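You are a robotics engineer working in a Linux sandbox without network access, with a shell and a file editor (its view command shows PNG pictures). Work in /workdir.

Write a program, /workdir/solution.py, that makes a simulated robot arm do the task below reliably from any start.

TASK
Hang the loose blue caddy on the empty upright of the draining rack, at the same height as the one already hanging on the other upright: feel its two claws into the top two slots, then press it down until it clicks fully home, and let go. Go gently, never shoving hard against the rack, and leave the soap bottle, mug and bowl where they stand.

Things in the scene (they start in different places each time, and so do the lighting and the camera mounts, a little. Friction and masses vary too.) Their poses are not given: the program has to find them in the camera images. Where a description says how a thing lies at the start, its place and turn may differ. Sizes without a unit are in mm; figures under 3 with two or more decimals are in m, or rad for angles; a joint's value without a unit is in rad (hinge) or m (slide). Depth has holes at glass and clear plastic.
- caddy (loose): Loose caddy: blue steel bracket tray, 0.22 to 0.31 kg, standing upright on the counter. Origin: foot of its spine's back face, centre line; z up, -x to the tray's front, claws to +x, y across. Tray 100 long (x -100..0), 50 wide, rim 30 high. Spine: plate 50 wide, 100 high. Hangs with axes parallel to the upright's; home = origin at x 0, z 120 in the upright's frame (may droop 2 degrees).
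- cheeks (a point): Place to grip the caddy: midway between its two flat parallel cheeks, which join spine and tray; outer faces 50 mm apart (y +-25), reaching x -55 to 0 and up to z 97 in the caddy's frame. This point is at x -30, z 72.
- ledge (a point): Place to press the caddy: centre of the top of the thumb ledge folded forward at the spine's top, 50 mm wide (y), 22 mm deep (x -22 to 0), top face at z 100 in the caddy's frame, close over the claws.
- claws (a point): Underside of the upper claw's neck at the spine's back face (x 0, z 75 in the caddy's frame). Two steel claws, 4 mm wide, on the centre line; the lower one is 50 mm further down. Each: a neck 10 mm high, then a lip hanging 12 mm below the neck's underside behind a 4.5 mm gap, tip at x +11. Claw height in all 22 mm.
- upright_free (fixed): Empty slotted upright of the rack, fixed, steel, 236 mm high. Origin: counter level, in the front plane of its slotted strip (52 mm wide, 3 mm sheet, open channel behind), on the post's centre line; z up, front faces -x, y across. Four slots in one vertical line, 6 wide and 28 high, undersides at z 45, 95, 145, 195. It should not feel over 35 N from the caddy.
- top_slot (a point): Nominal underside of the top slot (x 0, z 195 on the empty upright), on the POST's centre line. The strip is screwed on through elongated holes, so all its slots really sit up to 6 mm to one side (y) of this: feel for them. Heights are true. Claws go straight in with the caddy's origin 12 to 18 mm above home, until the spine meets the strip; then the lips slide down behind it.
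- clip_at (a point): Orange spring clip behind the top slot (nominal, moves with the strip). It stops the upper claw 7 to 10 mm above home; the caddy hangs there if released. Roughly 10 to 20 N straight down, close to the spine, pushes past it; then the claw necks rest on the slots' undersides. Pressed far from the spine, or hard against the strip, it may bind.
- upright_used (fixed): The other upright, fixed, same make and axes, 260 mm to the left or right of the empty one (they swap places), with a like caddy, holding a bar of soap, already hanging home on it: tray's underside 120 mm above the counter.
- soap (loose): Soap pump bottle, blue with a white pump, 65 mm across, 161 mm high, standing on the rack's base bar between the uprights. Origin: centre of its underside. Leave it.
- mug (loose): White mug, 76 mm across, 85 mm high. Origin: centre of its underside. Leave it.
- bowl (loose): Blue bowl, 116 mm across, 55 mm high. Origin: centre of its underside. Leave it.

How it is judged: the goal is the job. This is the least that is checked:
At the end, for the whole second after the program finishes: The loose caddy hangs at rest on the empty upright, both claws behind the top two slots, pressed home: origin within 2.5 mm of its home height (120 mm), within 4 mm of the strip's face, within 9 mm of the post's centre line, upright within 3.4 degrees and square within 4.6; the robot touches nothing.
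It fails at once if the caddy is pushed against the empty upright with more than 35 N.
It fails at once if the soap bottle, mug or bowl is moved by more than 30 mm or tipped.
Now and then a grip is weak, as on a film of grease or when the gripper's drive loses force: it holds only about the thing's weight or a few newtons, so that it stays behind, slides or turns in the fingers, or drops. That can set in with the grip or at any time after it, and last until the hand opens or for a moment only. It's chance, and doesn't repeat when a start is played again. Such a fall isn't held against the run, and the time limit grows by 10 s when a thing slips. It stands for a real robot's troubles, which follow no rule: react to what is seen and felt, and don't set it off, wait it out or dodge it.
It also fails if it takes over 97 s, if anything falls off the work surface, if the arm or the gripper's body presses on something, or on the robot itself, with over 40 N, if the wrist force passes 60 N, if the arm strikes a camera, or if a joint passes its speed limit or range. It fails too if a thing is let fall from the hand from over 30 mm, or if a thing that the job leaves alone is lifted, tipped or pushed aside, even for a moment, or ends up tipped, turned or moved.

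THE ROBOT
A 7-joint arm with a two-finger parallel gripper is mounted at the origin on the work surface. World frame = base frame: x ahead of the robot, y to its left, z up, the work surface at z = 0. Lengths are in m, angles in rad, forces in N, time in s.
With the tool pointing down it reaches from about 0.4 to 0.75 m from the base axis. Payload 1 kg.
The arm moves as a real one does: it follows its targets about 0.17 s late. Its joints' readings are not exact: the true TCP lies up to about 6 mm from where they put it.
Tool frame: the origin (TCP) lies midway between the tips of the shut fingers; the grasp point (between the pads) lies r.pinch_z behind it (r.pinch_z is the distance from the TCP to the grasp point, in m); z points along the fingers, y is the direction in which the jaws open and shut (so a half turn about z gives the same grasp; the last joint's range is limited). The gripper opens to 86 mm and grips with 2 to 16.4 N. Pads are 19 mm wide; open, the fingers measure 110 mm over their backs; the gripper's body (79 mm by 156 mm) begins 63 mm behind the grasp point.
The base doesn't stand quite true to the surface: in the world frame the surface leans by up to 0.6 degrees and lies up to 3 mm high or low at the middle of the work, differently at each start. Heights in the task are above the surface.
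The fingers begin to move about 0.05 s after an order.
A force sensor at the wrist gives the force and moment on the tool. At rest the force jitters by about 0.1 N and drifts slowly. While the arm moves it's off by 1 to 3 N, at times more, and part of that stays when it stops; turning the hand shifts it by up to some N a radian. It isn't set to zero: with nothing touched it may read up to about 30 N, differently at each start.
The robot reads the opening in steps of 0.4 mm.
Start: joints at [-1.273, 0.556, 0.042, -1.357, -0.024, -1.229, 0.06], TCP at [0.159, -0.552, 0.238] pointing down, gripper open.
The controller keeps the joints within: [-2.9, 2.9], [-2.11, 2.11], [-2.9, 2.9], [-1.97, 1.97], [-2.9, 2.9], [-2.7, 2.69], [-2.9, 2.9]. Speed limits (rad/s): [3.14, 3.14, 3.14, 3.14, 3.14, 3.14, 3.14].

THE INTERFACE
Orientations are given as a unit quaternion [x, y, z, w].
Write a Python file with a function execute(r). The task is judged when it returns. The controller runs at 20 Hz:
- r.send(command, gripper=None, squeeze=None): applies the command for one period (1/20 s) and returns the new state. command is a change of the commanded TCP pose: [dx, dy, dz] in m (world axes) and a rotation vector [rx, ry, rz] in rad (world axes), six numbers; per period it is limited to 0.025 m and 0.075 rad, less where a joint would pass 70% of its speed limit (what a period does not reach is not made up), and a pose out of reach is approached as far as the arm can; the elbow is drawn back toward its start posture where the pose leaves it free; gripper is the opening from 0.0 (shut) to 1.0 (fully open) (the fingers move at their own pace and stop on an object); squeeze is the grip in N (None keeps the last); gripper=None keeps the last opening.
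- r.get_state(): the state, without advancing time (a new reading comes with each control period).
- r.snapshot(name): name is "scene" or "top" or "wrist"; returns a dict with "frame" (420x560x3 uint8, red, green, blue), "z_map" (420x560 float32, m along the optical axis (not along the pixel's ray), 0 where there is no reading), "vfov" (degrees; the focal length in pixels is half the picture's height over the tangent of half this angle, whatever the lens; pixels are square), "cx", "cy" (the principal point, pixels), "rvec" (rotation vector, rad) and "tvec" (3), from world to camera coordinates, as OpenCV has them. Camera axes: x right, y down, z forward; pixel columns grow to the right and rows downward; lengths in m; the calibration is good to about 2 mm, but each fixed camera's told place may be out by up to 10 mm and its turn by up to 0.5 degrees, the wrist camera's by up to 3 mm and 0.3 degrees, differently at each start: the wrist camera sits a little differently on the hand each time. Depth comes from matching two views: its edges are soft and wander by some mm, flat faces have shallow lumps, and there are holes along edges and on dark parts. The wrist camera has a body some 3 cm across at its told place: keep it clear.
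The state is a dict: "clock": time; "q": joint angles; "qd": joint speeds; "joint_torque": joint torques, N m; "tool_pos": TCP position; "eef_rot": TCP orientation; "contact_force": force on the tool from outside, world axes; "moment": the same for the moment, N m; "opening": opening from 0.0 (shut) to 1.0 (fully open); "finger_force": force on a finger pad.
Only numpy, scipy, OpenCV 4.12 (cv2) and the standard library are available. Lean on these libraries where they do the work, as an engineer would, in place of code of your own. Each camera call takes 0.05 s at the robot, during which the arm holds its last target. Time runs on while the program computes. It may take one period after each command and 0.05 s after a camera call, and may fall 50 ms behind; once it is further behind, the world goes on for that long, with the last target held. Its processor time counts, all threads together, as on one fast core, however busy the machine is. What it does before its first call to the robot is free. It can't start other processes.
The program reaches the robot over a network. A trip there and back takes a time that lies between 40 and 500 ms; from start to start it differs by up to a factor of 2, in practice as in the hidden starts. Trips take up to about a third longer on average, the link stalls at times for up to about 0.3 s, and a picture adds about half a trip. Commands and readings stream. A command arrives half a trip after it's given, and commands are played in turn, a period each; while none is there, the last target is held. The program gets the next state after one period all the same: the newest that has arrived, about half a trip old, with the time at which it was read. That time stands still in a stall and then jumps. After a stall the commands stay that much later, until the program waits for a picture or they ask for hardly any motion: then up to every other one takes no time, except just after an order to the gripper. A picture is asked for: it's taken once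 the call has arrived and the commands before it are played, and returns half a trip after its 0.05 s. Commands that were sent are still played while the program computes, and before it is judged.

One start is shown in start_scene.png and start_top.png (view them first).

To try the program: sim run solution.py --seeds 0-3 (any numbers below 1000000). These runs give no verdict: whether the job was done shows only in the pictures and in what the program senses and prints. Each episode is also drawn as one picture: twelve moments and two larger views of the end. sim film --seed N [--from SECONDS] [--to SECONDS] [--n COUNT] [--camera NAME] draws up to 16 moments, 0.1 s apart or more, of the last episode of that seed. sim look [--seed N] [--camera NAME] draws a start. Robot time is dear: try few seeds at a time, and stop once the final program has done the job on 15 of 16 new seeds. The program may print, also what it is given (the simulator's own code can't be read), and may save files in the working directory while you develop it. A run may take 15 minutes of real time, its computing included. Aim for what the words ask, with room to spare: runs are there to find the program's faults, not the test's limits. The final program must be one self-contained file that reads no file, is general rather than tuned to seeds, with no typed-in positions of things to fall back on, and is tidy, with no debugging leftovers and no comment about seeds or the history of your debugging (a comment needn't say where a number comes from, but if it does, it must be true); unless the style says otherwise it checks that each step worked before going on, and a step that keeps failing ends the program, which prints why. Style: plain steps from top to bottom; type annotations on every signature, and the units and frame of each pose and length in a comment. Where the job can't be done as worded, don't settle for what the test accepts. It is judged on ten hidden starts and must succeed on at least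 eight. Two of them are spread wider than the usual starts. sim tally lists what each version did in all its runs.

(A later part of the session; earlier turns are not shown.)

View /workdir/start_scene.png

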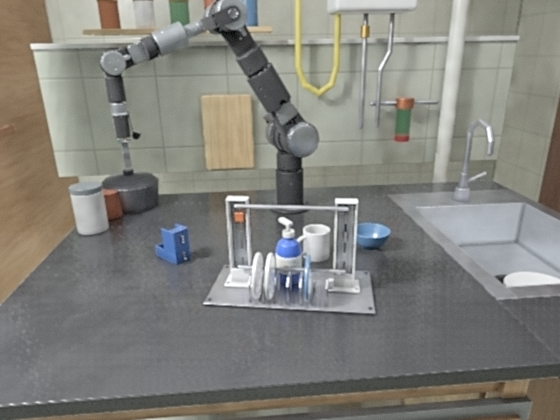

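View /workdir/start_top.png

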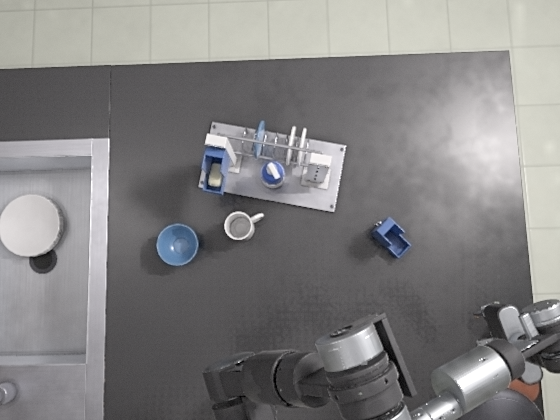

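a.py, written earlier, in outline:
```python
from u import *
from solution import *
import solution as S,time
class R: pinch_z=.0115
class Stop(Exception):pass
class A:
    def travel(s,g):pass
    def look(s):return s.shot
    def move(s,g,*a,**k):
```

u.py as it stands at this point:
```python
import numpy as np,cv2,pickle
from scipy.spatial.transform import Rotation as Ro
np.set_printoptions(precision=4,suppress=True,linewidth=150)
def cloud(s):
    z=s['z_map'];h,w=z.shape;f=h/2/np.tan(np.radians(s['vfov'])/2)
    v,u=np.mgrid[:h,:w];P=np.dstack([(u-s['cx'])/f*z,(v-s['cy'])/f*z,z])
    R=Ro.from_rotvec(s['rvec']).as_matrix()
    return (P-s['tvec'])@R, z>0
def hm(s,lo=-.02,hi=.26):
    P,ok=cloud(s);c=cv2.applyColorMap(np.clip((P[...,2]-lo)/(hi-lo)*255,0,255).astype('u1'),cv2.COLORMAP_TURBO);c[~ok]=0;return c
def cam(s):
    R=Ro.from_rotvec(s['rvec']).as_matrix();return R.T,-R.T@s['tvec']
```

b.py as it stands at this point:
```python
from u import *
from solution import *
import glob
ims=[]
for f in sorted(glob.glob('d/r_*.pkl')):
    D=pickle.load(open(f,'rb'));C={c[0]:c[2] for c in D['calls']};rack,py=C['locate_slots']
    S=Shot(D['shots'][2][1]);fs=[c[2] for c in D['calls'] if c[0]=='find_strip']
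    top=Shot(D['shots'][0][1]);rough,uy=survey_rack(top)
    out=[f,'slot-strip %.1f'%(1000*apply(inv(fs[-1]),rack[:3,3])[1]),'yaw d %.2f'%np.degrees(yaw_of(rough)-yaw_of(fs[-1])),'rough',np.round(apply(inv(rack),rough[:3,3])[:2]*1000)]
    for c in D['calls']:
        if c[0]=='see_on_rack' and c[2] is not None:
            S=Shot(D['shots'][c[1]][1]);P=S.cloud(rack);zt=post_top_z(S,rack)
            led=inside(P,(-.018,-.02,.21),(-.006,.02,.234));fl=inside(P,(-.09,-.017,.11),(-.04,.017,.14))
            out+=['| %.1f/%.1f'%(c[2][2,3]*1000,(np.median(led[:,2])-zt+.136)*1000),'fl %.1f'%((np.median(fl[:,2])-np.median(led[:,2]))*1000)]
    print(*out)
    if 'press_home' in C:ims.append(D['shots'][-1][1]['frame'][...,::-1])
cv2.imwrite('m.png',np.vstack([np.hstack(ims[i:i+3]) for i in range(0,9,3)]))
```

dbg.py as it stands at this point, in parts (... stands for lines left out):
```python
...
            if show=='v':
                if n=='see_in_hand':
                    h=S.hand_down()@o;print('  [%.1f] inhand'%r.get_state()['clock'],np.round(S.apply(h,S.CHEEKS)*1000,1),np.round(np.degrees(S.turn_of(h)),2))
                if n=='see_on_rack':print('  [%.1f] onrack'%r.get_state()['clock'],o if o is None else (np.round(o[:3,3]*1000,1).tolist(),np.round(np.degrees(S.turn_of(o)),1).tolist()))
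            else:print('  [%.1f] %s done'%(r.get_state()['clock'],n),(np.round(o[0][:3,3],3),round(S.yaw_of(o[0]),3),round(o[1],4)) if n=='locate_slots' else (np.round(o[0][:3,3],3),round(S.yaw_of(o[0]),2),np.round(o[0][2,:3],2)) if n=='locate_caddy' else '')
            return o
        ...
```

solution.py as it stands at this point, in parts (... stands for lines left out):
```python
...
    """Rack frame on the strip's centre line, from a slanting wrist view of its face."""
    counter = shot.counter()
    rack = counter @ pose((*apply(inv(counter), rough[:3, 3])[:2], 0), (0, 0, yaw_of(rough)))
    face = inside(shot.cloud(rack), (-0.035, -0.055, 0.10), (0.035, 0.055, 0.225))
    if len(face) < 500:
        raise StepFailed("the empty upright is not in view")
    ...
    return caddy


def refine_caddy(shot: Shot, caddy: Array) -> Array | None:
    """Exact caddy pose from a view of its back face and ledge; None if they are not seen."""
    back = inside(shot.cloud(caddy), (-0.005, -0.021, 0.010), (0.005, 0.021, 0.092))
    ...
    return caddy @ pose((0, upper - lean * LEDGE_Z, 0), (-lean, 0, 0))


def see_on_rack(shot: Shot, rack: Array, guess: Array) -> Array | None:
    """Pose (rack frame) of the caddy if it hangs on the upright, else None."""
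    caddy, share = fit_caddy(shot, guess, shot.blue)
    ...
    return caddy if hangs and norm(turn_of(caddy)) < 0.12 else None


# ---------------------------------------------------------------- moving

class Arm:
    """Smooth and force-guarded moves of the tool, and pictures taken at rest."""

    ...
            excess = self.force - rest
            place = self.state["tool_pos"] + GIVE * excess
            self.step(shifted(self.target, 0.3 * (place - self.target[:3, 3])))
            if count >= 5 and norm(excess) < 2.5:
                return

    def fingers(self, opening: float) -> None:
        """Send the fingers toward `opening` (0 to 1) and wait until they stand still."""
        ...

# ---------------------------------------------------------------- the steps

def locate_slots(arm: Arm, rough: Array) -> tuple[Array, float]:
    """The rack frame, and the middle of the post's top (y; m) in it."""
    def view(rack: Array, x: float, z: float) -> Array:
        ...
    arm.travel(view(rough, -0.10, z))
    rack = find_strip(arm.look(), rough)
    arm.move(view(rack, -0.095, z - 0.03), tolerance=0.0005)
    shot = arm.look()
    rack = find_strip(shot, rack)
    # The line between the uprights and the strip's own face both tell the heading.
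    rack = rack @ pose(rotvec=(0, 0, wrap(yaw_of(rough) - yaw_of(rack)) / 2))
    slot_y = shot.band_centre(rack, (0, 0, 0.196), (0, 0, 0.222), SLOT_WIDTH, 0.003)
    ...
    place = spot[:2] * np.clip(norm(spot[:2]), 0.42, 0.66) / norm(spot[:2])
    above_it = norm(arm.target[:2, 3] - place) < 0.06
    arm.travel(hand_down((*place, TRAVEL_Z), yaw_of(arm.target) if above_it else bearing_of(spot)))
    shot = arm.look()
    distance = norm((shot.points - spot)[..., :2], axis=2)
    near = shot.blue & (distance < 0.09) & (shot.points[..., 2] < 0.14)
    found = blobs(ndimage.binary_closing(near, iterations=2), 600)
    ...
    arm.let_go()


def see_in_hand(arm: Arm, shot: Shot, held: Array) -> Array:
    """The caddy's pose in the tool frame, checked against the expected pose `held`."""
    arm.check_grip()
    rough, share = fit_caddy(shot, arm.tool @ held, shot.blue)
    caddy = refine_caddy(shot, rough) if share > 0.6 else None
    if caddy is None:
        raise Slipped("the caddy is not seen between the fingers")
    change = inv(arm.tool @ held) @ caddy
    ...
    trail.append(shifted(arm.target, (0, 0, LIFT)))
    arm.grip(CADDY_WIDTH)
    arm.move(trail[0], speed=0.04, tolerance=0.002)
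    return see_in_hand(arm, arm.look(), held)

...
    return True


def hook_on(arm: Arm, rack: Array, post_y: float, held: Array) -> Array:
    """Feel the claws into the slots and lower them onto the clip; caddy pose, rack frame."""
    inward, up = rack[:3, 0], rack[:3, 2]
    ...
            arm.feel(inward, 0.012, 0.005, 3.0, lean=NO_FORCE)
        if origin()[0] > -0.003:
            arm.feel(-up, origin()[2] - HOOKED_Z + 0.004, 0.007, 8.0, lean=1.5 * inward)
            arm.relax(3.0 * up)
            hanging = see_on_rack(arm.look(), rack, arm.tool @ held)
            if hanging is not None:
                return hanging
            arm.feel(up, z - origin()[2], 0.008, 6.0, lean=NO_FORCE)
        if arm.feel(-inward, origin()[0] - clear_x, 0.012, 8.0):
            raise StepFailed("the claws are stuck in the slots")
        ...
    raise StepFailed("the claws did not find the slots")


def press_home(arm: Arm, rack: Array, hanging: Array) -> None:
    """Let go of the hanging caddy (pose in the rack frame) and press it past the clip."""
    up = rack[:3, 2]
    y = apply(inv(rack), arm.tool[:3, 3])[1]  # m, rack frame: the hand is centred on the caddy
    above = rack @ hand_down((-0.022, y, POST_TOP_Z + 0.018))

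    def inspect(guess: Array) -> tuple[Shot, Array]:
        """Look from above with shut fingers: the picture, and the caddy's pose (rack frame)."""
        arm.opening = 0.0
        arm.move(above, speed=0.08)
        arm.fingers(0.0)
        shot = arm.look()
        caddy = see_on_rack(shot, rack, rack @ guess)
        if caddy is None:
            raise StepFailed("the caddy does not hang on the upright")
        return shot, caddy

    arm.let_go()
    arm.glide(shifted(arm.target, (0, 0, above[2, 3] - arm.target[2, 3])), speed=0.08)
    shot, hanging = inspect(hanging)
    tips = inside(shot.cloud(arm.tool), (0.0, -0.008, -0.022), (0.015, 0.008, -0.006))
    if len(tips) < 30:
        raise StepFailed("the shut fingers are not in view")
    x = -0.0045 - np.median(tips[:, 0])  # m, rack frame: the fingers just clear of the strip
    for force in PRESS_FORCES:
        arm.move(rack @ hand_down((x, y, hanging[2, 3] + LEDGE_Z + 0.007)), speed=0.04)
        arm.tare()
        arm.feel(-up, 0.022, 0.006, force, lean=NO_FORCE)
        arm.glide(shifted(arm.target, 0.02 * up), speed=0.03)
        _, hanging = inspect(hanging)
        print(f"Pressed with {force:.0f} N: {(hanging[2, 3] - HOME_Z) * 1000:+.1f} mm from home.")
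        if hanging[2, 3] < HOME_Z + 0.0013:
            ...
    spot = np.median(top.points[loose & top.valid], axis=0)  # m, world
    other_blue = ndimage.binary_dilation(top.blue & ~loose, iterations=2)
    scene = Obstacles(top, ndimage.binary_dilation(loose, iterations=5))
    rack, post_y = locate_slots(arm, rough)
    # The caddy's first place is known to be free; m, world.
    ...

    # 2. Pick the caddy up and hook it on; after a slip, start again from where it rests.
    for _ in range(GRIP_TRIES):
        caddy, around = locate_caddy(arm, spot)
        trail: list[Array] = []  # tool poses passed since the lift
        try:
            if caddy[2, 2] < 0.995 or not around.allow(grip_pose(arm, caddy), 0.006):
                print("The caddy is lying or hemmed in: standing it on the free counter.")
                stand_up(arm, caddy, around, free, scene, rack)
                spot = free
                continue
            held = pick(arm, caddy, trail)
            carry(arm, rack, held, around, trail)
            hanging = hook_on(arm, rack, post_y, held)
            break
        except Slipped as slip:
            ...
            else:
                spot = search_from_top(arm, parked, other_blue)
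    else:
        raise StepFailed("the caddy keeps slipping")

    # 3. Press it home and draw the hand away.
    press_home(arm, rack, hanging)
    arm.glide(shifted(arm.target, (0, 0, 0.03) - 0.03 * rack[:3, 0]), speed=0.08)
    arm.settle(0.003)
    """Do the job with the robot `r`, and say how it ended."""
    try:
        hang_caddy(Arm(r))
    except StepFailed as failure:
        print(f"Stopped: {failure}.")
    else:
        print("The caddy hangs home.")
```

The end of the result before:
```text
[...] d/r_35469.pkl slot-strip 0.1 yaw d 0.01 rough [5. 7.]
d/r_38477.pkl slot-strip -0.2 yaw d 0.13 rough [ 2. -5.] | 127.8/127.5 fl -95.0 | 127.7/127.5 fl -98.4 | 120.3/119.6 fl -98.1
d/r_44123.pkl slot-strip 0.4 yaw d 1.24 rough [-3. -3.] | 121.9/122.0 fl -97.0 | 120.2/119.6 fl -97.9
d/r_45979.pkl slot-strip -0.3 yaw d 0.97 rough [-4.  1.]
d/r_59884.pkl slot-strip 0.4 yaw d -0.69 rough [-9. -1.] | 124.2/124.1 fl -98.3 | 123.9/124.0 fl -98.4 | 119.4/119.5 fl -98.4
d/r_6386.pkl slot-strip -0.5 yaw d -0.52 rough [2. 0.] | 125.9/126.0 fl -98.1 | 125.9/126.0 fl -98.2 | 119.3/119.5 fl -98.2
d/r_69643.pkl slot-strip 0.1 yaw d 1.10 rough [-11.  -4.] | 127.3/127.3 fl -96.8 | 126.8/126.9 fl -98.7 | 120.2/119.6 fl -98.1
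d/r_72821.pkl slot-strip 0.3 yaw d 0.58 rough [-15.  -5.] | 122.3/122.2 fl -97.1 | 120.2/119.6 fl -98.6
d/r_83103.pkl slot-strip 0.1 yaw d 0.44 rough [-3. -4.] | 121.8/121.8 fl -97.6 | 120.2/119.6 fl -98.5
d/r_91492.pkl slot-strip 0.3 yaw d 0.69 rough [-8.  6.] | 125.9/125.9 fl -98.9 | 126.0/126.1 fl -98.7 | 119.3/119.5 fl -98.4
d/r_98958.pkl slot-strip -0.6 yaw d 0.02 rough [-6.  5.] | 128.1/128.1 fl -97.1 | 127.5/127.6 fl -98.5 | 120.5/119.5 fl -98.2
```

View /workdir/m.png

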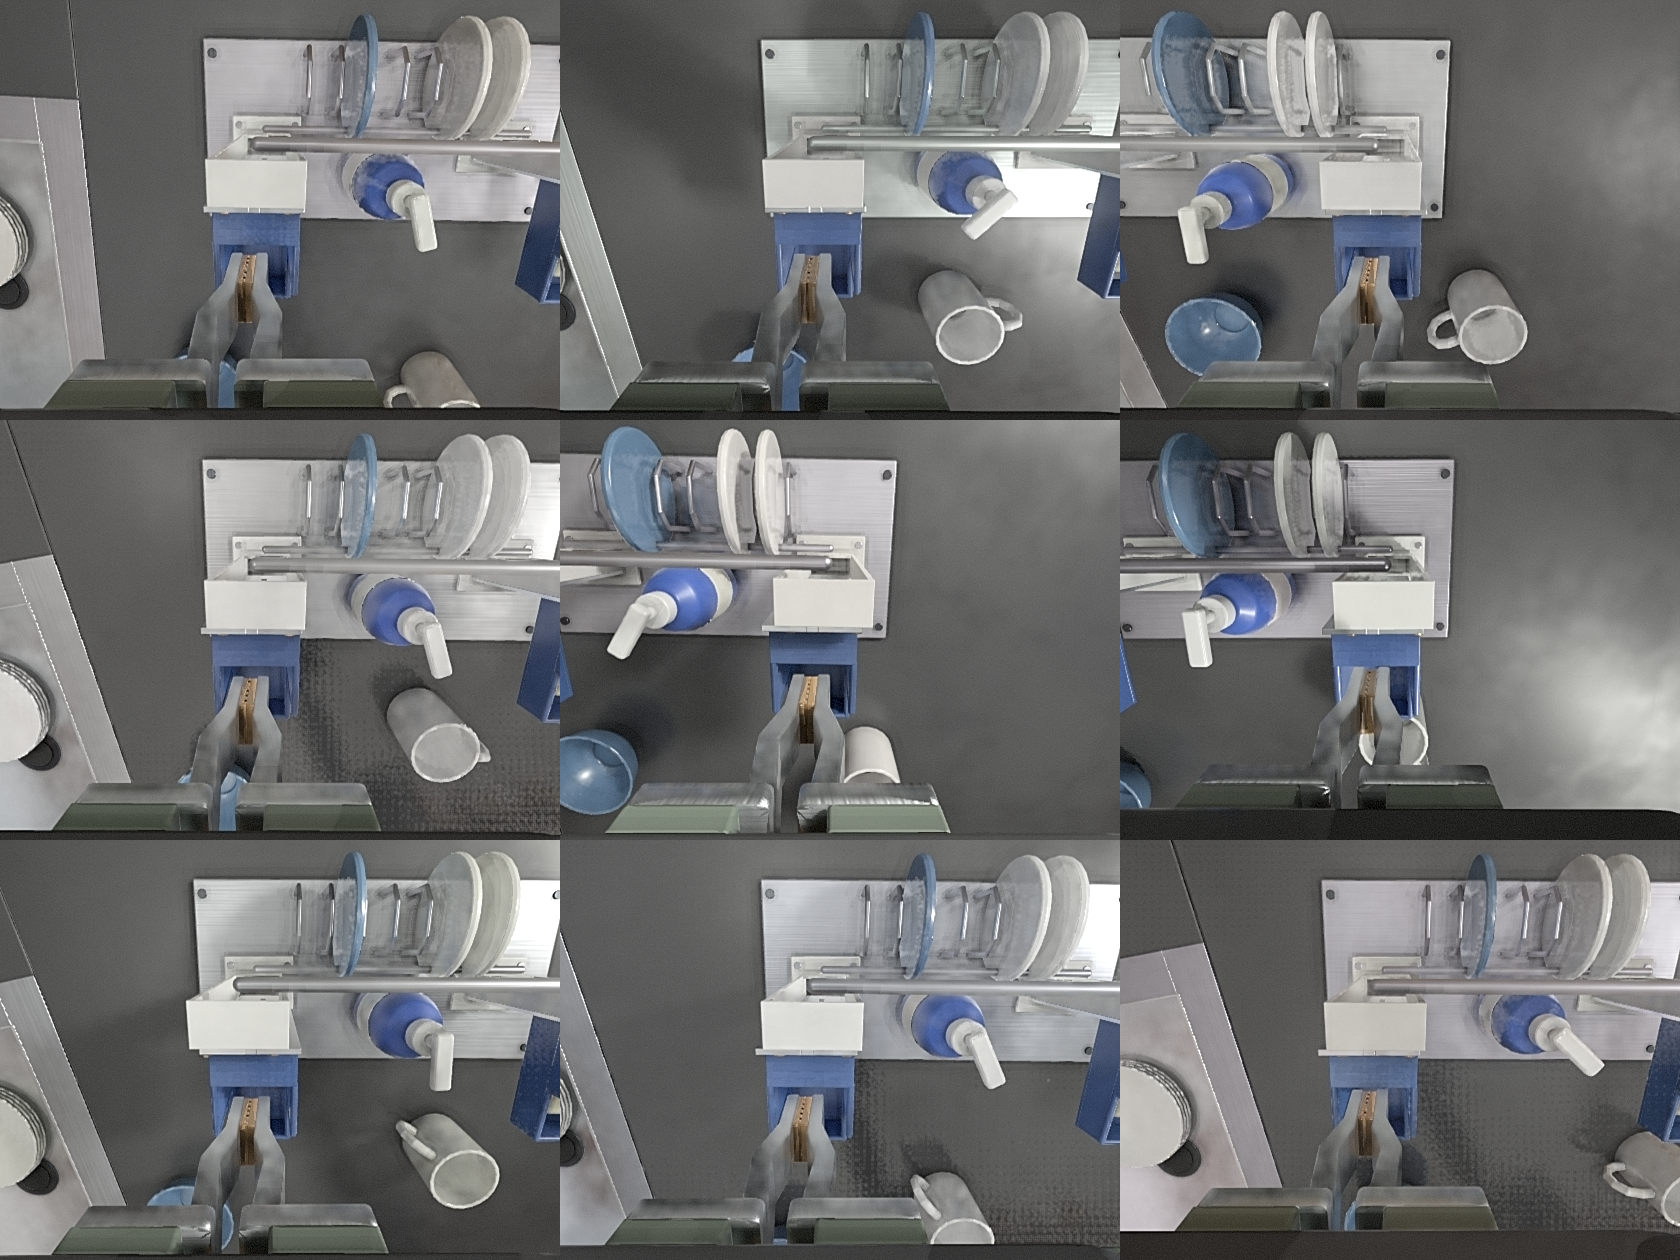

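```bash
cd /workdir; python3 - <<'E'
s=open('solution.py').read()
def rep(a,b,new):
    global s
    i=s.index(a);j=s.index(b,i) if b else len(s);s=s[:i]+new+s[j:]
def sub(a,b):
    global s
    assert a in s,a
    s=s.replace(a,b)
rep("def refine_caddy(","\n\n# ---------------------------------------------------------------- moving",'''def measure_caddy(shot: Shot, guess: Array) -> Array | None:
    """Exact caddy pose from a view of its back face and ledge; None if they are not seen."""
    caddy, share = fit_caddy(shot, guess, shot.blue)
    if share < 0.6:
        return None
    for reach in (0.006, 0.003):  # m
        back = inside(shot.cloud(caddy), (-reach, -0.021, 0.010), (reach, 0.021, 0.092))
        back = back[np.abs(back[:, 1]) > 0.007]  # beside the claws
        if len(back) < 200:
            return None
        terms = np.c_[back[:, 1:], np.ones(len(back))]
        (along_y, along_z, x), _ = fit_linear(terms, back[:, 0], (0.004, 0.001, 0.0006))
        caddy = caddy @ pose((x, 0, 0), (0, along_z, -along_y))
        ledge = inside(shot.cloud(caddy), (-0.018, -0.02, LEDGE_Z - reach),
                       (-0.004, 0.02, LEDGE_Z + reach))
        if len(ledge) < 200:
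            return None
        caddy = caddy @ pose((0, 0, np.median(ledge[:, 2]) - LEDGE_Z))
        upper = shot.band_centre(caddy, (-0.012, 0, LEDGE_Z), (-0.001, 0, LEDGE_Z), CADDY_WIDTH, reach)
        lower = shot.band_centre(caddy, (0, 0, 0.010), (0, 0, 0.030), CADDY_WIDTH, reach)
        lean = (upper - lower) / (LEDGE_Z - 0.020)
        caddy = caddy @ pose((0, upper - lean * LEDGE_Z, 0), (-lean, 0, 0))
    return caddy


def hanging_z(shot: Shot, rack: Array) -> float | None:
    """Height (m, rack frame) of the caddy's origin if it hangs on the upright, else None."""
    points = shot.cloud(rack) + (0, 0, POST_TOP_Z - post_top_z(shot, rack))
    ledge = inside(points, (-0.018, -0.02, 0.210), (-0.006, 0.02, 0.245))
    if len(ledge) < 200:
        return None
    z = float(np.median(ledge[:, 2])) - LEDGE_Z
    lid = inside(points, (-0.05, -0.016, z + LEDGE_Z - 0.002), (-0.004, 0.016, z + LEDGE_Z + 0.002))
    floor = inside(points, (-0.09, -0.018, z - 0.02), (-0.04, 0.018, z + 0.025))
    if len(lid) < 200 or len(floor) < 20:
        return None
    against_strip = np.percentile(lid[:, 0], 2) > -0.027  # the ledge's front edge
    level = abs(np.median(floor[:, 2]) - z - 0.003) < 0.005
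    return z if against_strip and level and HOME_Z - 0.003 < z < HOOKED_Z else None
''')
sub('''    rough, share = fit_caddy(shot, arm.tool @ held, shot.blue)
    caddy = refine_caddy(shot, rough) if share > 0.6 else None
''','''    caddy = measure_caddy(shot, arm.tool @ held)
''')
sub('''    shot = arm.look()
    caddy = refine_caddy(shot, fit_caddy(shot, caddy, shot.blue)[0])
''','''    caddy = measure_caddy(arm.look(), caddy)
''')
sub("(-0.035, -0.055, 0.10), (0.035, 0.055, 0.225)","(-0.04, -0.065, 0.10), (0.04, 0.065, 0.225)")
sub('''            if count >= 5 and norm(excess) < 2.5:
                return
''','''            if count >= 5 and (norm(excess) < 2.5 or excess[2] < 0):
                break
        self.step(shifted(self.target, self.state["tool_pos"] - self.target[:3, 3]))
''')
sub("            arm.relax(3.0 * up)","            arm.relax(4.0 * up)")
sub('''            hanging = see_on_rack(arm.look(), rack, arm.tool @ held)
            if hanging is not None:
                return hanging
''','''            if hanging_z(arm.look(), rack) is not None:
                return
''')
sub('''held: Array) -> Array:
    """Feel the claws into the slots and lower them onto the clip; caddy pose, rack frame."""''','''held: Array) -> None:
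    """Feel the claws into the top two slots and lower them onto the clip."""''')
rep("def press_home(","    up = rack",'''def press_home(arm: Arm, rack: Array) -> None:
    """Let go of the hooked caddy and press its ledge down past the clip."""
''')
sub('''    def inspect(guess: Array) -> tuple[Shot, Array]:
        """Look from above with shut fingers: the picture, and the caddy's pose (rack frame)."""''','''    def inspect() -> tuple[Shot, float]:
        """Look from above with shut fingers: the picture, and the caddy's z (m, rack frame)."""''')
sub('''        caddy = see_on_rack(shot, rack, rack @ guess)
        if caddy is None:''','''        z = hanging_z(shot, rack)
        if z is None:''')
sub("return shot, caddy","return shot, z")
sub("shot, hanging = inspect(hanging)","shot, z = inspect()");sub("_, hanging = inspect(hanging)","_, z = inspect()");sub("hanging[2, 3]","z")
sub("if z < HOME_Z + 0.0013","if z < HOME_Z + 0.001")
sub("hanging = hook_on(","hook_on(");sub("press_home(arm, rack, hanging)","press_home(arm, rack)")
sub('''        caddy, around = locate_caddy(arm, spot)
        trail: list[Array] = []  # tool poses passed since the lift
        try:
''','''        trail: list[Array] = []  # tool poses passed since the lift
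        try:
            caddy, around = locate_caddy(arm, spot)
''')
sub('''    else:
        raise StepFailed("the caddy keeps slipping")''','''        except StepFailed as failure:
            if arm.grip_width is not None:
                raise
            print(f"Looking again: {failure}.")
    else:
        raise StepFailed(f"the caddy is not on the rack after {GRIP_TRIES} tries")''')
open('solution.py','w').write(s)
d=open('dbg.py').read()
d=d.replace("o if o is None else (np.round(o[:3,3]*1000,1).tolist(),np.round(np.degrees(S.turn_of(o)),1).tolist())","o").replace('see_on_rack','hanging_z')
open('dbg.py','w').write(d)
E
cat > b.py <<'E'
from u import *
from solution import *
import glob
rng=np.random.default_rng(0)
for f in sorted(glob.glob('d/r_*.pkl')):
    D=pickle.load(open(f,'rb'));C={c[0]:c[2] for c in D['calls']};rack,py=C['locate_slots'];out=[f]
    for c in D['calls']:
        _,x,s=D['shots'][c[1]]
        if c[0]=='see_on_rack' and c[2] is not None:
            S=Shot(x);z=hanging_z(S,rack);P=S.cloud(rack);out+=[round(z*1000,1),len(inside(P,(-.09,-.018,z-.02),(-.04,.018,z+.025))),round(1000*np.percentile(inside(P,(-.05,-.016,z+.098),(-.004,.016,z+.102))[:,0],2),1),'|']
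        if c[0]=='see_in_hand':
            S=Shot(x);T=pose(s['tool_pos'],Ro.from_quat(s['eef_rot']).as_rotvec());g=T@c[2]
            E=[inv(g)@measure_caddy(S,g@pose(CHEEKS+rng.normal(0,.003,3),rng.normal(0,.04,3))@pose(-CHEEKS)) for _ in range(4)]
            out+=['(%.1f)'%max(abs(apply(e,[[.011,0,.08],[.011,0,.02]])[:,1]).max()*1000 for e in E)]
    print(*out)
E
python3 b.py; cat solution.py | awk 'length>100'; cat solution.py
```

```text
d/r_10495.pkl (0.0) (6.7) 122.9 285 -22.1 | 123.3 492 -21.7 | 119.6 548 -21.7 |
d/r_16872.pkl (0.2) (0.1) (0.1) 126.3 250 -22.4 | 126.1 414 -21.2 | 119.6 529 -21.7 |
d/r_27077.pkl (0.1) (0.1) (0.0) 126.3 410 -23.9 | 126.2 359 -23.6 | 119.6 502 -23.1 |
d/r_35469.pkl (0.2)
d/r_38477.pkl (0.1) (0.0) 127.5 74 -23.6 | 127.5 344 -23.4 | 119.6 533 -22.5 |
d/r_44123.pkl (0.0) (0.1) 122.0 434 -22.3 | 119.6 573 -21.8 |
d/r_45979.pkl (0.1)
d/r_59884.pkl (0.0) (0.1) 124.1 180 -23.9 | 124.0 253 -22.9 | 119.5 242 -23.0 |
d/r_6386.pkl (0.1) (0.1) 126.0 307 -22.6 | 126.0 341 -23.1 | 119.5 466 -23.3 |
d/r_69643.pkl (0.2) (0.1) (0.1) 127.3 277 -23.4 | 126.9 316 -23.7 | 119.6 488 -23.2 |
d/r_72821.pkl (0.2) (0.1) 122.2 386 -23.6 | 119.6 271 -23.7 |
d/r_83103.pkl (0.1) (0.1) 121.8 422 -23.1 | 119.6 473 -23.2 |
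d/r_91492.pkl (0.1) (0.0) 125.9 264 -24.1 | 126.1 397 -23.8 | 119.5 513 -23.5 |
d/r_98958.pkl (0.1) (0.1) (0.1) 128.1 615 -21.7 | 127.6 354 -22.0 | 119.5 496 -21.3 |
        upper = shot.band_centre(caddy, (-0.012, 0, LEDGE_Z), (-0.001, 0, LEDGE_Z), CADDY_WIDTH, reach)
"""Hang the loose caddy on the empty upright of the draining rack and press it home.

Units are m, rad, N and s. A pose is a 4x4 matrix, in the world frame unless stated.
Caddy frame: origin at the foot of the spine's back face, +x to the claws, z up.
Rack frame: origin at counter level in the strip's front plane, below the slots,
+x into the upright, z up.
Tool frame: origin at the TCP, z along the fingers, the wrist camera on the +x side.
"""
from __future__ import annotations

from collections import deque
from itertools import combinations, product
from typing import Any, Sequence

import cv2
import numpy as np
from numpy.linalg import inv, norm
from scipy import ndimage
from scipy.optimize import least_squares
from scipy.spatial.transform import Rotation

Array = np.ndarray
Vector = Sequence[float] | Array

PERIOD = 0.05  # s, one control period
SQUEEZE = 16.4  # N
WEAK_SQUEEZE = 12.0  # N on a pad: below this the grip is failing
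JAW_SPAN = 0.086  # m, fully open
GIVE = 0.0005  # m per N: how far the tool yields to a force
NO_FORCE = (0.0, 0.0, 0.0)  # N
DOWNWARD = np.array([0.0, 0.0, -1.0])  # world axes

SHOULDER = np.array([0.0, 0.0, 0.282])  # m, world
WRIST = np.array([0.0, 0.0, -0.309])  # m, tool frame
MIN_STRETCH, MAX_STRETCH = 0.455, 0.780  # m from shoulder to wrist
# The open hand as boxes (low corner, high corner); m, tool frame.
HAND_BOXES = np.array([
    [[-0.010, 0.043, -0.075], [0.010, 0.056, 0.000]],  # fingers
    [[-0.010, -0.056, -0.075], [0.010, -0.043, 0.000]],
    [[-0.040, -0.078, -0.160], [0.040, 0.078, -0.074]],  # body
    [[0.040, -0.010, -0.165], [0.090, 0.032, -0.128]],  # camera
    [[-0.050, -0.050, -0.370], [0.050, 0.050, -0.160]],  # wrist
])
HAND_POINTS = np.vstack([np.mgrid[tuple(slice(a, b, 9j) for a, b in box.T)].reshape(3, -1).T
                         for box in HAND_BOXES])

# The caddy's plates as (low corner, high corner); m, caddy frame.
CADDY_PLATES = np.array([
    [[-0.100, -0.025, 0.000], [0.000, 0.025, 0.003]],  # floor
    [[-0.100, -0.025, 0.000], [-0.097, 0.025, 0.030]],  # front rim
    [[-0.100, -0.025, 0.000], [0.000, -0.022, 0.030]],  # side rims
    [[-0.100, 0.022, 0.000], [0.000, 0.025, 0.030]],
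    [[-0.055, -0.025, 0.000], [0.000, -0.022, 0.097]],  # cheeks
    [[-0.055, 0.022, 0.000], [0.000, 0.025, 0.097]],
    [[-0.003, -0.025, 0.000], [0.000, 0.025, 0.100]],  # spine
    [[-0.022, -0.025, 0.097], [0.000, 0.025, 0.100]],  # ledge
])
CADDY_CORNERS = np.array([corner for plate in CADDY_PLATES for corner in product(*plate.T)])
# How it can come to rest (rotation vectors, rad): upright, on a cheek, on its back or front.
CADDY_RESTS = ((0, 0, 0), (np.pi / 2, 0, 0), (-np.pi / 2, 0, 0), (0, np.pi / 2, 0), (0, -2.16, 0))
CHEEKS = np.array([-0.030, 0.0, 0.072])  # m, caddy frame: where to grip
CADDY_WIDTH = 0.050  # m
LEDGE_Z = 0.100  # m, caddy frame
CLAW_TIP_X = 0.011  # m, caddy frame

POST_SPACING = 0.260  # m, between the uprights
POST_WIDTH = 0.050  # m
POST_TOP_Z = 0.236  # m, rack frame
SLOT_WIDTH = 0.006  # m

# Places of the caddy's origin; m, rack frame.
HOME_Z = 0.120
HOOKED_Z = 0.1312  # any lower, and the lips are behind the strip
ENTRY_Z = 0.135  # the claws pass through the slots
STANDOFF_X = -0.030  # the wrist camera sees both the spine and the post's top
LANE_X, LANE_Z = -0.095, 0.175  # clear of the soap bottle and the hanging caddy
SIDE_STEPS = (0.0, 0.0014, -0.0014, 0.0028, -0.0028, 0.0042, -0.0042)  # y, tried in turn

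TRAVEL_Z = 0.270  # m, world: TCP height at which the empty hand clears everything
LIFT = 0.020  # m off the counter, where the grip is checked
PRESS_FORCES = (14.0, 22.0, 26.0)  # N, tried in turn
GRIP_TRIES = 5


class StepFailed(Exception):
    """A step did not work, and the program has no remedy left."""


class Slipped(Exception):
    """The caddy stayed behind, moved in the fingers or fell."""


# ---------------------------------------------------------------- geometry

def pose(xyz: Vector = (0, 0, 0), rotvec: Vector = (0, 0, 0)) -> Array:
    """Pose from a position (m) and a rotation vector (rad)."""
    matrix = np.eye(4)
    matrix[:3, :3] = Rotation.from_rotvec(rotvec).as_matrix()
    matrix[:3, 3] = xyz
    return matrix


def apply(frame: Array, points: Vector) -> Array:
    """Points (m) given in `frame`, expressed in its parent frame."""
    return np.asarray(points) @ frame[:3, :3].T + frame[:3, 3]


def shifted(frame: Array, offset: Vector) -> Array:
    """`frame` moved by `offset` (m, world axes)."""
    return pose(offset) @ frame


def turn_of(frame: Array) -> Array:
    """Rotation vector (rad) of a pose."""
    return Rotation.from_matrix(frame[:3, :3]).as_rotvec()


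def yaw_of(frame: Array) -> float:
    """Heading (rad) of a pose's x axis."""
    return float(np.arctan2(frame[1, 0], frame[0, 0]))


def bearing_of(point: Vector) -> float:
    """Heading (rad) of a point (m, world) as seen from the robot's base."""
    return float(np.arctan2(point[1], point[0]))


def wrap(angle: float) -> float:
    """The same angle (rad) within half a turn of zero."""
    return (angle + np.pi) % (2 * np.pi) - np.pi


def hand_down(xyz: Vector = (0, 0, 0), yaw: float = 0.0) -> Array:
    """Tool pose at `xyz` (m), pointing down, its camera side heading `yaw` (rad)."""
    return pose(xyz, (0, 0, yaw)) @ pose(rotvec=(np.pi, 0, 0))


def stretch_of(tool: Array) -> float:
    """Distance (m) from the shoulder to the wrist for a tool pose."""
    return float(norm(apply(tool, WRIST) - SHOULDER))


def within_reach(tool: Array, least: float = MIN_STRETCH, most: float = MAX_STRETCH) -> Array:
    """The tool pose, raised or drawn in if need be to keep the stretch in these bounds (m)."""
    x, y, z = apply(tool, WRIST) - SHOULDER
    if norm((x, y, z)) < least:
        return shifted(tool, (0, 0, np.sqrt(least ** 2 - x * x - y * y) - z))
    if norm((x, y, z)) > most:
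        return shifted(tool, np.array([x, y, 0]) * (np.sqrt(most ** 2 - z * z) / norm((x, y)) - 1))
    return tool


def inside(points: Array, low: Vector, high: Vector) -> Array:
    """The points (m) that lie in a box given in the same frame."""
    return points[np.all((points > low) & (points < high), axis=1)]


def fit_linear(terms: Array, values: Array, bands: Vector) -> tuple[Array, Array]:
    """Linear fit within ever narrower bands (m): the coefficients and the inliers."""
    errors = values - np.median(values)
    for band in bands:
        keep = np.abs(errors) < band
        coefficients = np.linalg.lstsq(terms[keep], values[keep], rcond=None)[0]
        errors = values - terms @ coefficients
    return coefficients, keep


# ---------------------------------------------------------------- seeing

class Shot:
    """One picture, with its pixels as points (m, world) and its blue pixels marked."""

    def __init__(self, raw: dict[str, Any]) -> None:
        self.rgb = raw["frame"]
        self.depth = depth = raw["z_map"]  # m along the optical axis
        self.focal = depth.shape[0] / 2 / np.tan(np.radians(raw["vfov"]) / 2)  # pixels
        self.centre = np.array([raw["cx"], raw["cy"]])  # pixels
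        self.camera = inv(pose(raw["tvec"], raw["rvec"]))
        rows, columns = np.indices(depth.shape)
        rays = np.dstack([(columns - raw["cx"]) / self.focal, (rows - raw["cy"]) / self.focal,
                          np.ones(depth.shape)])
        self.points = apply(self.camera, rays * depth[..., None])
        self.valid = depth > 0
        hsv = cv2.cvtColor(self.rgb, cv2.COLOR_RGB2HSV)
        self.blue = cv2.inRange(hsv, (100, 80, 15), (128, 255, 255)) > 0

    def cloud(self, frame: Array, mask: Array | bool = True) -> Array:
        """The masked pixels that have depth, as points (m) in `frame`."""
        return apply(inv(frame), self.points[self.valid & mask])

    def counter(self) -> Array:
        """Frame lying in the counter's surface, with the world's heading."""
        points = inside(self.points[self.valid][::11], (0.2, -0.6, -0.025), (0.9, 0.5, 0.025))
        if len(points) < 500:
            raise StepFailed("the counter is not in view")
        terms = np.c_[points[:, :2], np.ones(len(points))]
        bands = (0.012, 0.005, 0.003, 0.002, 0.0015, 0.0015)
        (along_x, along_y, height), _ = fit_linear(terms, points[:, 2], bands)
        return pose((0, 0, height), (along_y, -along_x, 0))

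    def band_centre(self, frame: Array, start: Vector, end: Vector, width: float,
                    reach: float) -> float:
        """Middle (y; m, in `frame`) of a band seen as two colour edges `width` apart.

        The band runs from `start` to `end` (m, in `frame`), give or take `reach` in y.
        """
        pitch = 0.0001  # m between samples
        gap = round(width / pitch)
        half = gap // 2 + round(reach / pitch)
        across = np.arange(-half, half + 1) * pitch
        grid = np.linspace(start, end, 40)[:, None] + across[:, None] * (0, 1, 0)
        seen = apply(inv(self.camera) @ frame, grid)
        pixels = (seen[..., :2] / seen[..., 2:] * self.focal + self.centre).astype(np.float32)
        patch = cv2.remap(self.rgb.astype(np.float32), pixels, None, cv2.INTER_LINEAR,
                          borderMode=cv2.BORDER_REPLICATE)
        edges = norm(ndimage.gaussian_filter1d(patch, 3, axis=1, order=1), axis=2).mean(axis=0)
        edges += edges.mean()  # one clear edge is enough where the other has no contrast
        best = np.argmax(edges[:-gap] * edges[gap:])
        return float(start[1] + across[best] + width / 2)


class Obstacles:
    """What a picture shows around the caddy, each point taken as solid down to the counter."""

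    def __init__(self, shot: Shot, ignore: Array) -> None:
        depth = shot.depth
        crisp = cv2.morphologyEx(depth, cv2.MORPH_GRADIENT, np.ones((3, 3))) < 0.04 * depth
        points = shot.points[shot.valid & crisp & ~ignore]
        self.points = inside(points, (0.1, -0.9, -0.02), (1.0, 0.6, POST_TOP_Z + 0.015))  # m, world

    def allow(self, tool: Array, margin: float) -> bool:
        """Whether the arm reaches this tool pose, with `margin` (m) around the open hand."""
        if not MIN_STRETCH - 0.015 < stretch_of(tool) < MAX_STRETCH:
            return False
        cell, size = 0.003, 280  # m, and cells across the height map around the tool
        corner = tool[:2, 3] - cell * size / 2
        cells = ((self.points[:, :2] - corner) // cell).astype(int)
        mapped = np.all((cells >= 0) & (cells < size), axis=1)
        heights = np.zeros((size, size), np.float32)
        np.maximum.at(heights, tuple(cells[mapped].T), self.points[mapped, 2].astype(np.float32))
        heights = ndimage.maximum_filter(heights, 2 * round(margin / cell) + 1)
        hand = apply(tool, HAND_POINTS)
        below = heights[tuple(((hand[:, :2] - corner) // cell).astype(int).T)]
        return bool(np.all(hand[:, 2] > below + margin))


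def blobs(mask: Array, least: int) -> list[Array]:
    """The connected parts of a pixel mask that have at least `least` pixels, largest first."""
    labels, _ = ndimage.label(mask)
    sizes = np.bincount(labels.ravel())[1:]
    return [labels == i + 1 for i in np.argsort(-sizes) if sizes[i] >= least]


def survey_rack(top: Shot) -> tuple[Array, float]:
    """Rough rack frame from the top camera, and the used upright's y (m) in that frame."""
    points = apply(inv(top.counter()), top.points)
    height = points[..., 2]
    tops = top.valid & ~top.blue & (np.abs(height - POST_TOP_Z + 0.005) < 0.025)
    tops = ndimage.binary_opening(tops & (points[..., 0] > 0.3), np.ones((4, 4)))
    posts = [np.median(points[blob], axis=0) for blob in blobs(tops, 60)]
    pairs = [pair for pair in combinations(posts, 2)
             if abs(norm(pair[0] - pair[1]) - POST_SPACING) < 0.035]
    if not pairs:
        raise StepFailed("the rack's two uprights were not found")
    hanging = points[top.valid & top.blue & (height > HOME_Z)]
    free, used = sorted(pairs[0],
                        key=lambda post: np.sum(norm((hanging - post)[:, :2], axis=1) < 0.08))
    side = np.sign(used[1] - free[1])
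    leftward = (used - free) * side
    post = pose((free[0], free[1], 0), (0, 0, np.arctan2(-leftward[0], leftward[1])))
    return post @ pose((-0.012, 0, 0)), float(side * POST_SPACING)


def survey_caddy(top: Shot, rack: Array, used_y: float) -> Array:
    """Pixel mask of the standing loose caddy: the blue thing of its height off the rack."""
    points = apply(inv(rack) @ inv(top.counter()), top.points)
    on_rack = (points[..., 0] > -0.08) & (np.abs(points[..., 1] - used_y / 2) < 0.17)
    for blob in blobs(ndimage.binary_closing(top.blue, np.ones((3, 3))) & ~on_rack, 120):
        heights = points[blob & top.valid][:, 2]
        if len(heights) > 60 and abs(np.percentile(heights, 95) - LEDGE_Z) < 0.015:
            return blob
    raise StepFailed("the loose caddy was not found")


def find_strip(shot: Shot, rough: Array) -> Array:
    """Rack frame on the strip's centre line, from a slanting wrist view of its face."""
    counter = shot.counter()
    rack = counter @ pose((*apply(inv(counter), rough[:3, 3])[:2], 0), (0, 0, yaw_of(rough)))
    face = inside(shot.cloud(rack), (-0.04, -0.065, 0.10), (0.04, 0.065, 0.225))
    if len(face) < 500:
        raise StepFailed("the empty upright is not in view")
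    terms = np.c_[face[:, 1], np.ones(len(face))]
    (slope, x), flat = fit_linear(terms, face[:, 0], (0.004, 0.0015, 0.001, 0.0007))
    low, high = np.percentile(face[flat, 1], (2, 98))
    if abs(high - low - POST_WIDTH) > 0.008:
        raise StepFailed("the empty upright's strip was not recognised")
    y = (low + high) / 2
    return rack @ pose((x + slope * y, y, 0), (0, 0, -slope))


def post_top_z(shot: Shot, rack: Array) -> float:
    """Height (m, rack frame) at which this picture shows the top of the post."""
    top = inside(shot.cloud(rack), (0.007, -0.014, POST_TOP_Z - 0.008),
< truncated lines 319-566 >
...loat) -> None:
        """Close the fingers on the caddy where it is `width` (m) across."""
        self.fingers(0.0)
        self.grip_width = width

    def check_grip(self) -> None:
        """Raise `Slipped` if the pads have lost their force."""
        if max(state["finger_force"] for state in list(self.history)[-4:]) < WEAK_SQUEEZE:
            raise Slipped("the grip has gone weak")

    def let_go(self) -> None:
        """Open the fingers."""
        self.grip_width = None
        self.fingers(1.0)

    def look(self, camera: str = "wrist") -> Shot:
        """Take a picture."""
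        shot = Shot(self.robot.snapshot(camera))
        self.wait(1)
        return shot

    def travel(self, goal: Array) -> None:
        """Bring the empty hand to `goal`: up, across above everything, and down."""
        if self.target[2, 3] < TRAVEL_Z - 0.04:
            self.glide(within_reach(shifted(self.target, (0, 0, TRAVEL_Z - self.target[2, 3]))))
        if goal[2, 3] < TRAVEL_Z:
            self.glide(shifted(goal, (0, 0, TRAVEL_Z - goal[2, 3])))
        self.move(goal)


# ---------------------------------------------------------------- the steps

def locate_slots(arm: Arm, rough: Array) -> tuple[Array, float]:
    """The rack frame, and the middle of the post's top (y; m) in it."""
    def view(rack: Array, x: float, z: float) -> Array:
        """Tool pose, tipped toward the strip, with the camera in the plane of the slots."""
        tool = pose(rack[:3, 3], (0, 0, yaw_of(rack))) @ pose((x, 0.012, z), (0, -0.25, 0))
        return tool @ hand_down()

    # Close to the base, the elbow needs the hand higher up.
    z = float(np.interp(norm(rough[:2, 3]), (0.50, 0.60), (0.33, TRAVEL_Z)))
    arm.travel(view(rough, -0.10, z))
    rack = find_strip(arm.look(), rough)
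    arm.move(view(rack, -0.095, z - 0.03), tolerance=0.0005)
    shot = arm.look()
    rack = find_strip(shot, rack)
    # The line between the uprights and the strip's own face both tell the heading.
    rack = rack @ pose(rotvec=(0, 0, wrap(yaw_of(rough) - yaw_of(rack)) / 2))
    slot_y = shot.band_centre(rack, (0, 0, 0.196), (0, 0, 0.222), SLOT_WIDTH, 0.003)
    rack = rack @ pose((0, slot_y, 0))
    return rack, post_top_y(shot, rack, 0.0, 0.008)


def search_from_top(arm: Arm, parked: Array, other_blue: Array) -> Array:
    """Where (m, world) the fallen caddy lies: the blue thing that was not there at the start."""
    arm.let_go()
    arm.travel(shifted(parked, (0, 0, TRAVEL_Z - parked[2, 3])))
    top = arm.look("top")
    found = blobs(ndimage.binary_closing(top.blue) & top.valid & ~other_blue, 60)
    if not found:
        raise StepFailed("the fallen caddy is not in view")
    return np.median(top.points[found[0]], axis=0)


def locate_caddy(arm: Arm, spot: Array) -> tuple[Array, Obstacles]:
    """Pose of the caddy that rests at about `spot` (m, world), and what stands around it."""
    place = spot[:2] * np.clip(norm(spot[:2]), 0.42, 0.66) / norm(spot[:2])
    above_it = norm(arm.target[:2, 3] - place) < 0.06
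    arm.travel(hand_down((*place, TRAVEL_Z), yaw_of(arm.target) if above_it else bearing_of(spot)))
    shot = arm.look()
    distance = norm((shot.points - spot)[..., :2], axis=2)
    near = shot.blue & (distance < 0.09) & (shot.points[..., 2] < 0.14)
    found = blobs(ndimage.binary_closing(near, iterations=2), 600)
    if not found:
        raise StepFailed("the wrist camera does not see the caddy")
    mask = max(found, key=lambda blob: np.sum(distance[blob] < 0.04))
    caddy = recognise_caddy(shot, mask)
    in_caddy = apply(inv(caddy), shot.points)
    own = np.all((in_caddy > (-0.106, -0.031, -0.006)) & (in_caddy < (0.014, 0.031, 0.106)), axis=2)
    return caddy, Obstacles(shot, own)


def grip_pose(arm: Arm, caddy: Array) -> Array:
    """Tool pose that has the pads on the cheeks of an upright caddy."""
    return hand_down(apply(caddy, CHEEKS) - (0, 0, arm.robot.pinch_z), yaw_of(caddy))


def spare_grips(arm: Arm) -> list[tuple[Array, float]]:
    """Other ways to hold the caddy: tool pose in the caddy frame, and width (m) gripped."""
    def tool(pinch: Vector, lean: Vector, yaw: float) -> Array:
        return pose(pinch, lean) @ hand_down((0, 0, -arm.robot.pinch_z), yaw)

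    across_cheeks = [(tool((-0.034, 0, 0.076), (0, lean, 0), yaw), CADDY_WIDTH)
                     for lean in (0, -0.25, -0.5, 0.25, 0.5, -0.8, 0.8, -1.1, 1.1, 1.4)
                     for yaw in (0, np.pi)]
    along_a_cheek = [(tool((-0.0275, 0.021 * side, 0.080), (-lean * side, 0, 0), yaw), 0.055)
                     for lean in (0.95, 1.1, 1.25, 1.4) for side in (1, -1)
                     for yaw in (np.pi / 2, -np.pi / 2)]
    return across_cheeks + along_a_cheek


def stand_up(arm: Arm, caddy: Array, around: Obstacles, free: Array, scene: Obstacles,
             rack: Array) -> None:
    """Fetch a caddy that is lying or hemmed in, and stand it at `free` (m, world)."""
    grips = [(grip, width) for grip, width in spare_grips(arm) if (caddy @ grip)[2, 2] < -0.72]
    usable = ((grip, width) for margin in (0.012, 0.006, 0.003) for grip, width in grips
              if around.allow(caddy @ grip, margin))
    grip, width = next(usable, (None, 0.0))
    if grip is None:
        raise StepFailed("there is no room to grip the caddy where it lies")

    # The hand need not lean all the way: from the last bit the caddy rights itself.
    lean = np.arcsin(grip[2, 0])
    tipped = grip @ pose(rotvec=(0, np.clip(lean, -0.95, 0.95) - lean, 0))
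    lowest = apply(tipped @ inv(grip), CADDY_CORNERS)[:, 2].min()
    start = (0, 0, free[2] + 0.025 - lowest) + np.r_[free[:2], 0]
    turns = sorted(np.radians(np.arange(-160, 161, 20)), key=abs)
    headings = [bearing_of(free) + turn - yaw_of(tipped) for turn in turns]
    options = (pose(start, (0, 0, heading)) @ pose(-CHEEKS * (1, 1, 0)) @ tipped
               for heading in headings)
    setting = next((tool for tool in options
                    if stretch_of(tool) > 0.52 and scene.allow(tool, 0.04)), None)
    if setting is None:
        raise StepFailed("there is no room to stand the caddy up")

    tool = caddy @ grip
    arm.move(within_reach(shifted(tool, (0, 0, TRAVEL_Z - tool[2, 3]))), tolerance=0.002)
    arm.glide(within_reach(shifted(tool, (0, 0, 0.05)), least=0), speed=0.1)
    arm.move(tool, speed=0.05, tolerance=0.002)
    arm.grip(width)
    arm.glide(shifted(tool, (0, 0, 0.03)), speed=0.05)
    arm.glide(within_reach(shifted(arm.target, (0, 0, 0.09) - 0.02 * rack[:3, 0])), speed=0.1)
    near_rack = apply(inv(rack), tool[:3, 3])[1] > apply(inv(rack), free)[1] + 0.08
    z = 0.34 if near_rack else 0.20  # m, world: TCP height for the way across
    arm.glide(within_reach(shifted(arm.target, (0, 0, max(z - arm.target[2, 3], 0)))), 0.15)
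    arm.glide(within_reach(shifted(setting, (0, 0, z - setting[2, 3]))), speed=0.18)
    arm.move(setting, speed=0.15, tolerance=0.003)
    arm.tare()
    arm.feel(DOWNWARD, 0.045, 0.015, 3.5)
    arm.let_go()


def see_in_hand(arm: Arm, shot: Shot, held: Array) -> Array:
    """The caddy's pose in the tool frame, checked against the expected pose `held`."""
    arm.check_grip()
    caddy = measure_caddy(shot, arm.tool @ held)
    if caddy is None:
        raise Slipped("the caddy is not seen between the fingers")
    change = inv(arm.tool @ held) @ caddy
    if norm(apply(change, CHEEKS) - CHEEKS) > 0.007 or norm(turn_of(change)) > 0.08:
        raise Slipped("the caddy has moved in the fingers")
    return inv(arm.tool) @ caddy


def pick(arm: Arm, caddy: Array, trail: list[Array]) -> Array:
    """Grip the standing caddy by its cheeks and lift it; its pose in the tool frame."""
    arm.move(shifted(grip_pose(arm, caddy), (0, 0, 0.06)), tolerance=0.002)
    caddy = measure_caddy(arm.look(), caddy)
    if caddy is None:
        raise StepFailed("the caddy's back face is not seen from above it")
    arm.move(grip_pose(arm, caddy), speed=0.08)
    held = inv(arm.tool) @ caddy
    trail.append(shifted(arm.target, (0, 0, LIFT)))
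    arm.grip(CADDY_WIDTH)
    arm.move(trail[0], speed=0.04, tolerance=0.002)
    return see_in_hand(arm, arm.look(), held)


def carry(arm: Arm, rack: Array, held: Array, around: Obstacles, trail: list[Array]) -> None:
    """Carry the lifted caddy to the front of the empty upright, noting the way in `trail`."""
    x, y, z = apply(inv(rack) @ arm.target @ held, CHEEKS) - CHEEKS  # m, rack frame
    tall = around.points[around.points[:, 2] > rack[2, 3] + z - 0.005]
    if np.sum(norm(tall[:, :2] - arm.target[:2, 3], axis=1) < 0.115) < 10:
        trail[0] = rack @ pose((x, y, z)) @ inv(held)  # room to turn just above the counter
        arm.glide(trail[0])
    way = [shifted(arm.target, (0, 0, 0.09)),
           rack @ pose((min(x, LANE_X), y, LANE_Z)) @ inv(held),
           rack @ pose((LANE_X, 0, LANE_Z)) @ inv(held)]
    for tool in way:
        arm.check_grip()
        trail.append(within_reach(tool))
        arm.glide(trail[-1], speed=0.18)


def put_back(arm: Arm, trail: list[Array]) -> bool:
    """Retrace `trail` and set the caddy down for a fresh grip; False if it is lost."""
    if arm.grip_width is None:
        return False
    extra = 0.035 if len(trail) > 1 else 0.0  # m higher, as the caddy may have slid down
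    try:
        for tool in reversed(trail):
            arm.glide(shifted(tool, (0, 0, extra)), speed=0.15)
        arm.settle(0.003)
        arm.tare()
        arm.feel(DOWNWARD, LIFT + extra - 0.004, 0.018, 4.0)
    except Slipped:
        return False
    arm.let_go()
    return True


def hook_on(arm: Arm, rack: Array, post_y: float, held: Array) -> None:
    """Feel the claws into the top two slots and lower them onto the clip."""
    inward, up = rack[:3, 0], rack[:3, 2]
    clear_x = -CLAW_TIP_X - 0.004  # m, rack frame: the claws just short of the strip

    def origin() -> Array:
        """Where the hand puts the caddy's origin (m, rack frame)."""
        return (inv(rack) @ arm.tool @ held)[:3, 3]

    for side_step in SIDE_STEPS:
        arm.move(rack @ pose((STANDOFF_X, 0, ENTRY_Z)) @ inv(held), 0.08, tolerance=0.0008)
        shot = arm.look()
        held = see_in_hand(arm, shot, held)
        y = post_top_y(shot, rack, post_y, 0.002) - post_y + side_step
        z = post_top_z(shot, rack) - POST_TOP_Z + ENTRY_Z
        arm.move(rack @ pose((clear_x, y, z)) @ inv(held), 0.02, tolerance=0.0005)
        arm.tare()
        if not arm.feel(inward, 0.006, 0.005, 3.0):
            arm.feel(inward, 0.012, 0.005, 3.0, lean=NO_FORCE)
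        if origin()[0] > -0.003:
            arm.feel(-up, origin()[2] - HOOKED_Z + 0.004, 0.007, 8.0, lean=1.5 * inward)
            arm.relax(4.0 * up)
            if hanging_z(arm.look(), rack) is not None:
                return
            arm.feel(up, z - origin()[2], 0.008, 6.0, lean=NO_FORCE)
        if arm.feel(-inward, origin()[0] - clear_x, 0.012, 8.0):
            raise StepFailed("the claws are stuck in the slots")
        print(f"The claws did not hook in {side_step * 1000:+.1f} mm from where the slots show.")
    raise StepFailed("the claws did not find the slots")


def press_home(arm: Arm, rack: Array) -> None:
    """Let go of the hooked caddy and press its ledge down past the clip."""
    up = rack[:3, 2]
    y = apply(inv(rack), arm.tool[:3, 3])[1]  # m, rack frame: the hand is centred on the caddy
    above = rack @ hand_down((-0.022, y, POST_TOP_Z + 0.018))

    def inspect() -> tuple[Shot, float]:
        """Look from above with shut fingers: the picture, and the caddy's z (m, rack frame)."""
        arm.opening = 0.0
        arm.move(above, speed=0.08)
        arm.fingers(0.0)
        shot = arm.look()
        z = hanging_z(shot, rack)
        if z is None:
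            raise StepFailed("the caddy does not hang on the upright")
        return shot, z

    arm.let_go()
    arm.glide(shifted(arm.target, (0, 0, above[2, 3] - arm.target[2, 3])), speed=0.08)
    shot, z = inspect()
    tips = inside(shot.cloud(arm.tool), (0.0, -0.008, -0.022), (0.015, 0.008, -0.006))
    if len(tips) < 30:
        raise StepFailed("the shut fingers are not in view")
    x = -0.0045 - np.median(tips[:, 0])  # m, rack frame: the fingers just clear of the strip
    for force in PRESS_FORCES:
        arm.move(rack @ hand_down((x, y, z + LEDGE_Z + 0.007)), speed=0.04)
        arm.tare()
        arm.feel(-up, 0.022, 0.006, force, lean=NO_FORCE)
        arm.glide(shifted(arm.target, 0.02 * up), speed=0.03)
        _, z = inspect()
        print(f"Pressed with {force:.0f} N: {(z - HOME_Z) * 1000:+.1f} mm from home.")
        if z < HOME_Z + 0.001:
            return
    raise StepFailed("the caddy does not click home")


def hang_caddy(arm: Arm) -> None:
    """The whole job."""
    # 1. Find the rack and the loose caddy from above, then the slots from close by.
    parked = arm.tool
    top = arm.look("top")
    rough, used_y = survey_rack(top)
    loose = survey_caddy(top, rough, used_y)
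    spot = np.median(top.points[loose & top.valid], axis=0)  # m, world
    other_blue = ndimage.binary_dilation(top.blue & ~loose, iterations=2)
    scene = Obstacles(top, ndimage.binary_dilation(loose, iterations=5))
    rack, post_y = locate_slots(arm, rough)
    # The caddy's first place is known to be free; m, world.
    free = np.r_[spot[:2] * np.clip(norm(spot[:2]), 0.50, 0.58) / norm(spot[:2]), rack[2, 3]]

    # 2. Pick the caddy up and hook it on; after a slip, start again from where it rests.
    for _ in range(GRIP_TRIES):
        trail: list[Array] = []  # tool poses passed since the lift
        try:
            caddy, around = locate_caddy(arm, spot)
            if caddy[2, 2] < 0.995 or not around.allow(grip_pose(arm, caddy), 0.006):
                print("The caddy is lying or hemmed in: standing it on the free counter.")
                stand_up(arm, caddy, around, free, scene, rack)
                spot = free
                continue
            held = pick(arm, caddy, trail)
            carry(arm, rack, held, around, trail)
            hook_on(arm, rack, post_y, held)
            break
        except Slipped as slip:
            print(f"Slipped: {slip}.")
            if put_back(arm, trail):
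                spot = trail[0][:3, 3]
            else:
                spot = search_from_top(arm, parked, other_blue)
        except StepFailed as failure:
            if arm.grip_width is not None:
                raise
            print(f"Looking again: {failure}.")
    else:
        raise StepFailed(f"the caddy is not on the rack after {GRIP_TRIES} tries")

    # 3. Press it home and draw the hand away.
    press_home(arm, rack)
    arm.glide(shifted(arm.target, (0, 0, 0.03) - 0.03 * rack[:3, 0]), speed=0.08)
    arm.settle(0.003)


def execute(r: Any) -> None:
    """Do the job with the robot `r`, and say how it ended."""
    try:
        hang_caddy(Arm(r))
    except StepFailed as failure:
        print(f"Stopped: {failure}.")
    else:
        print("The caddy hangs home.")
```

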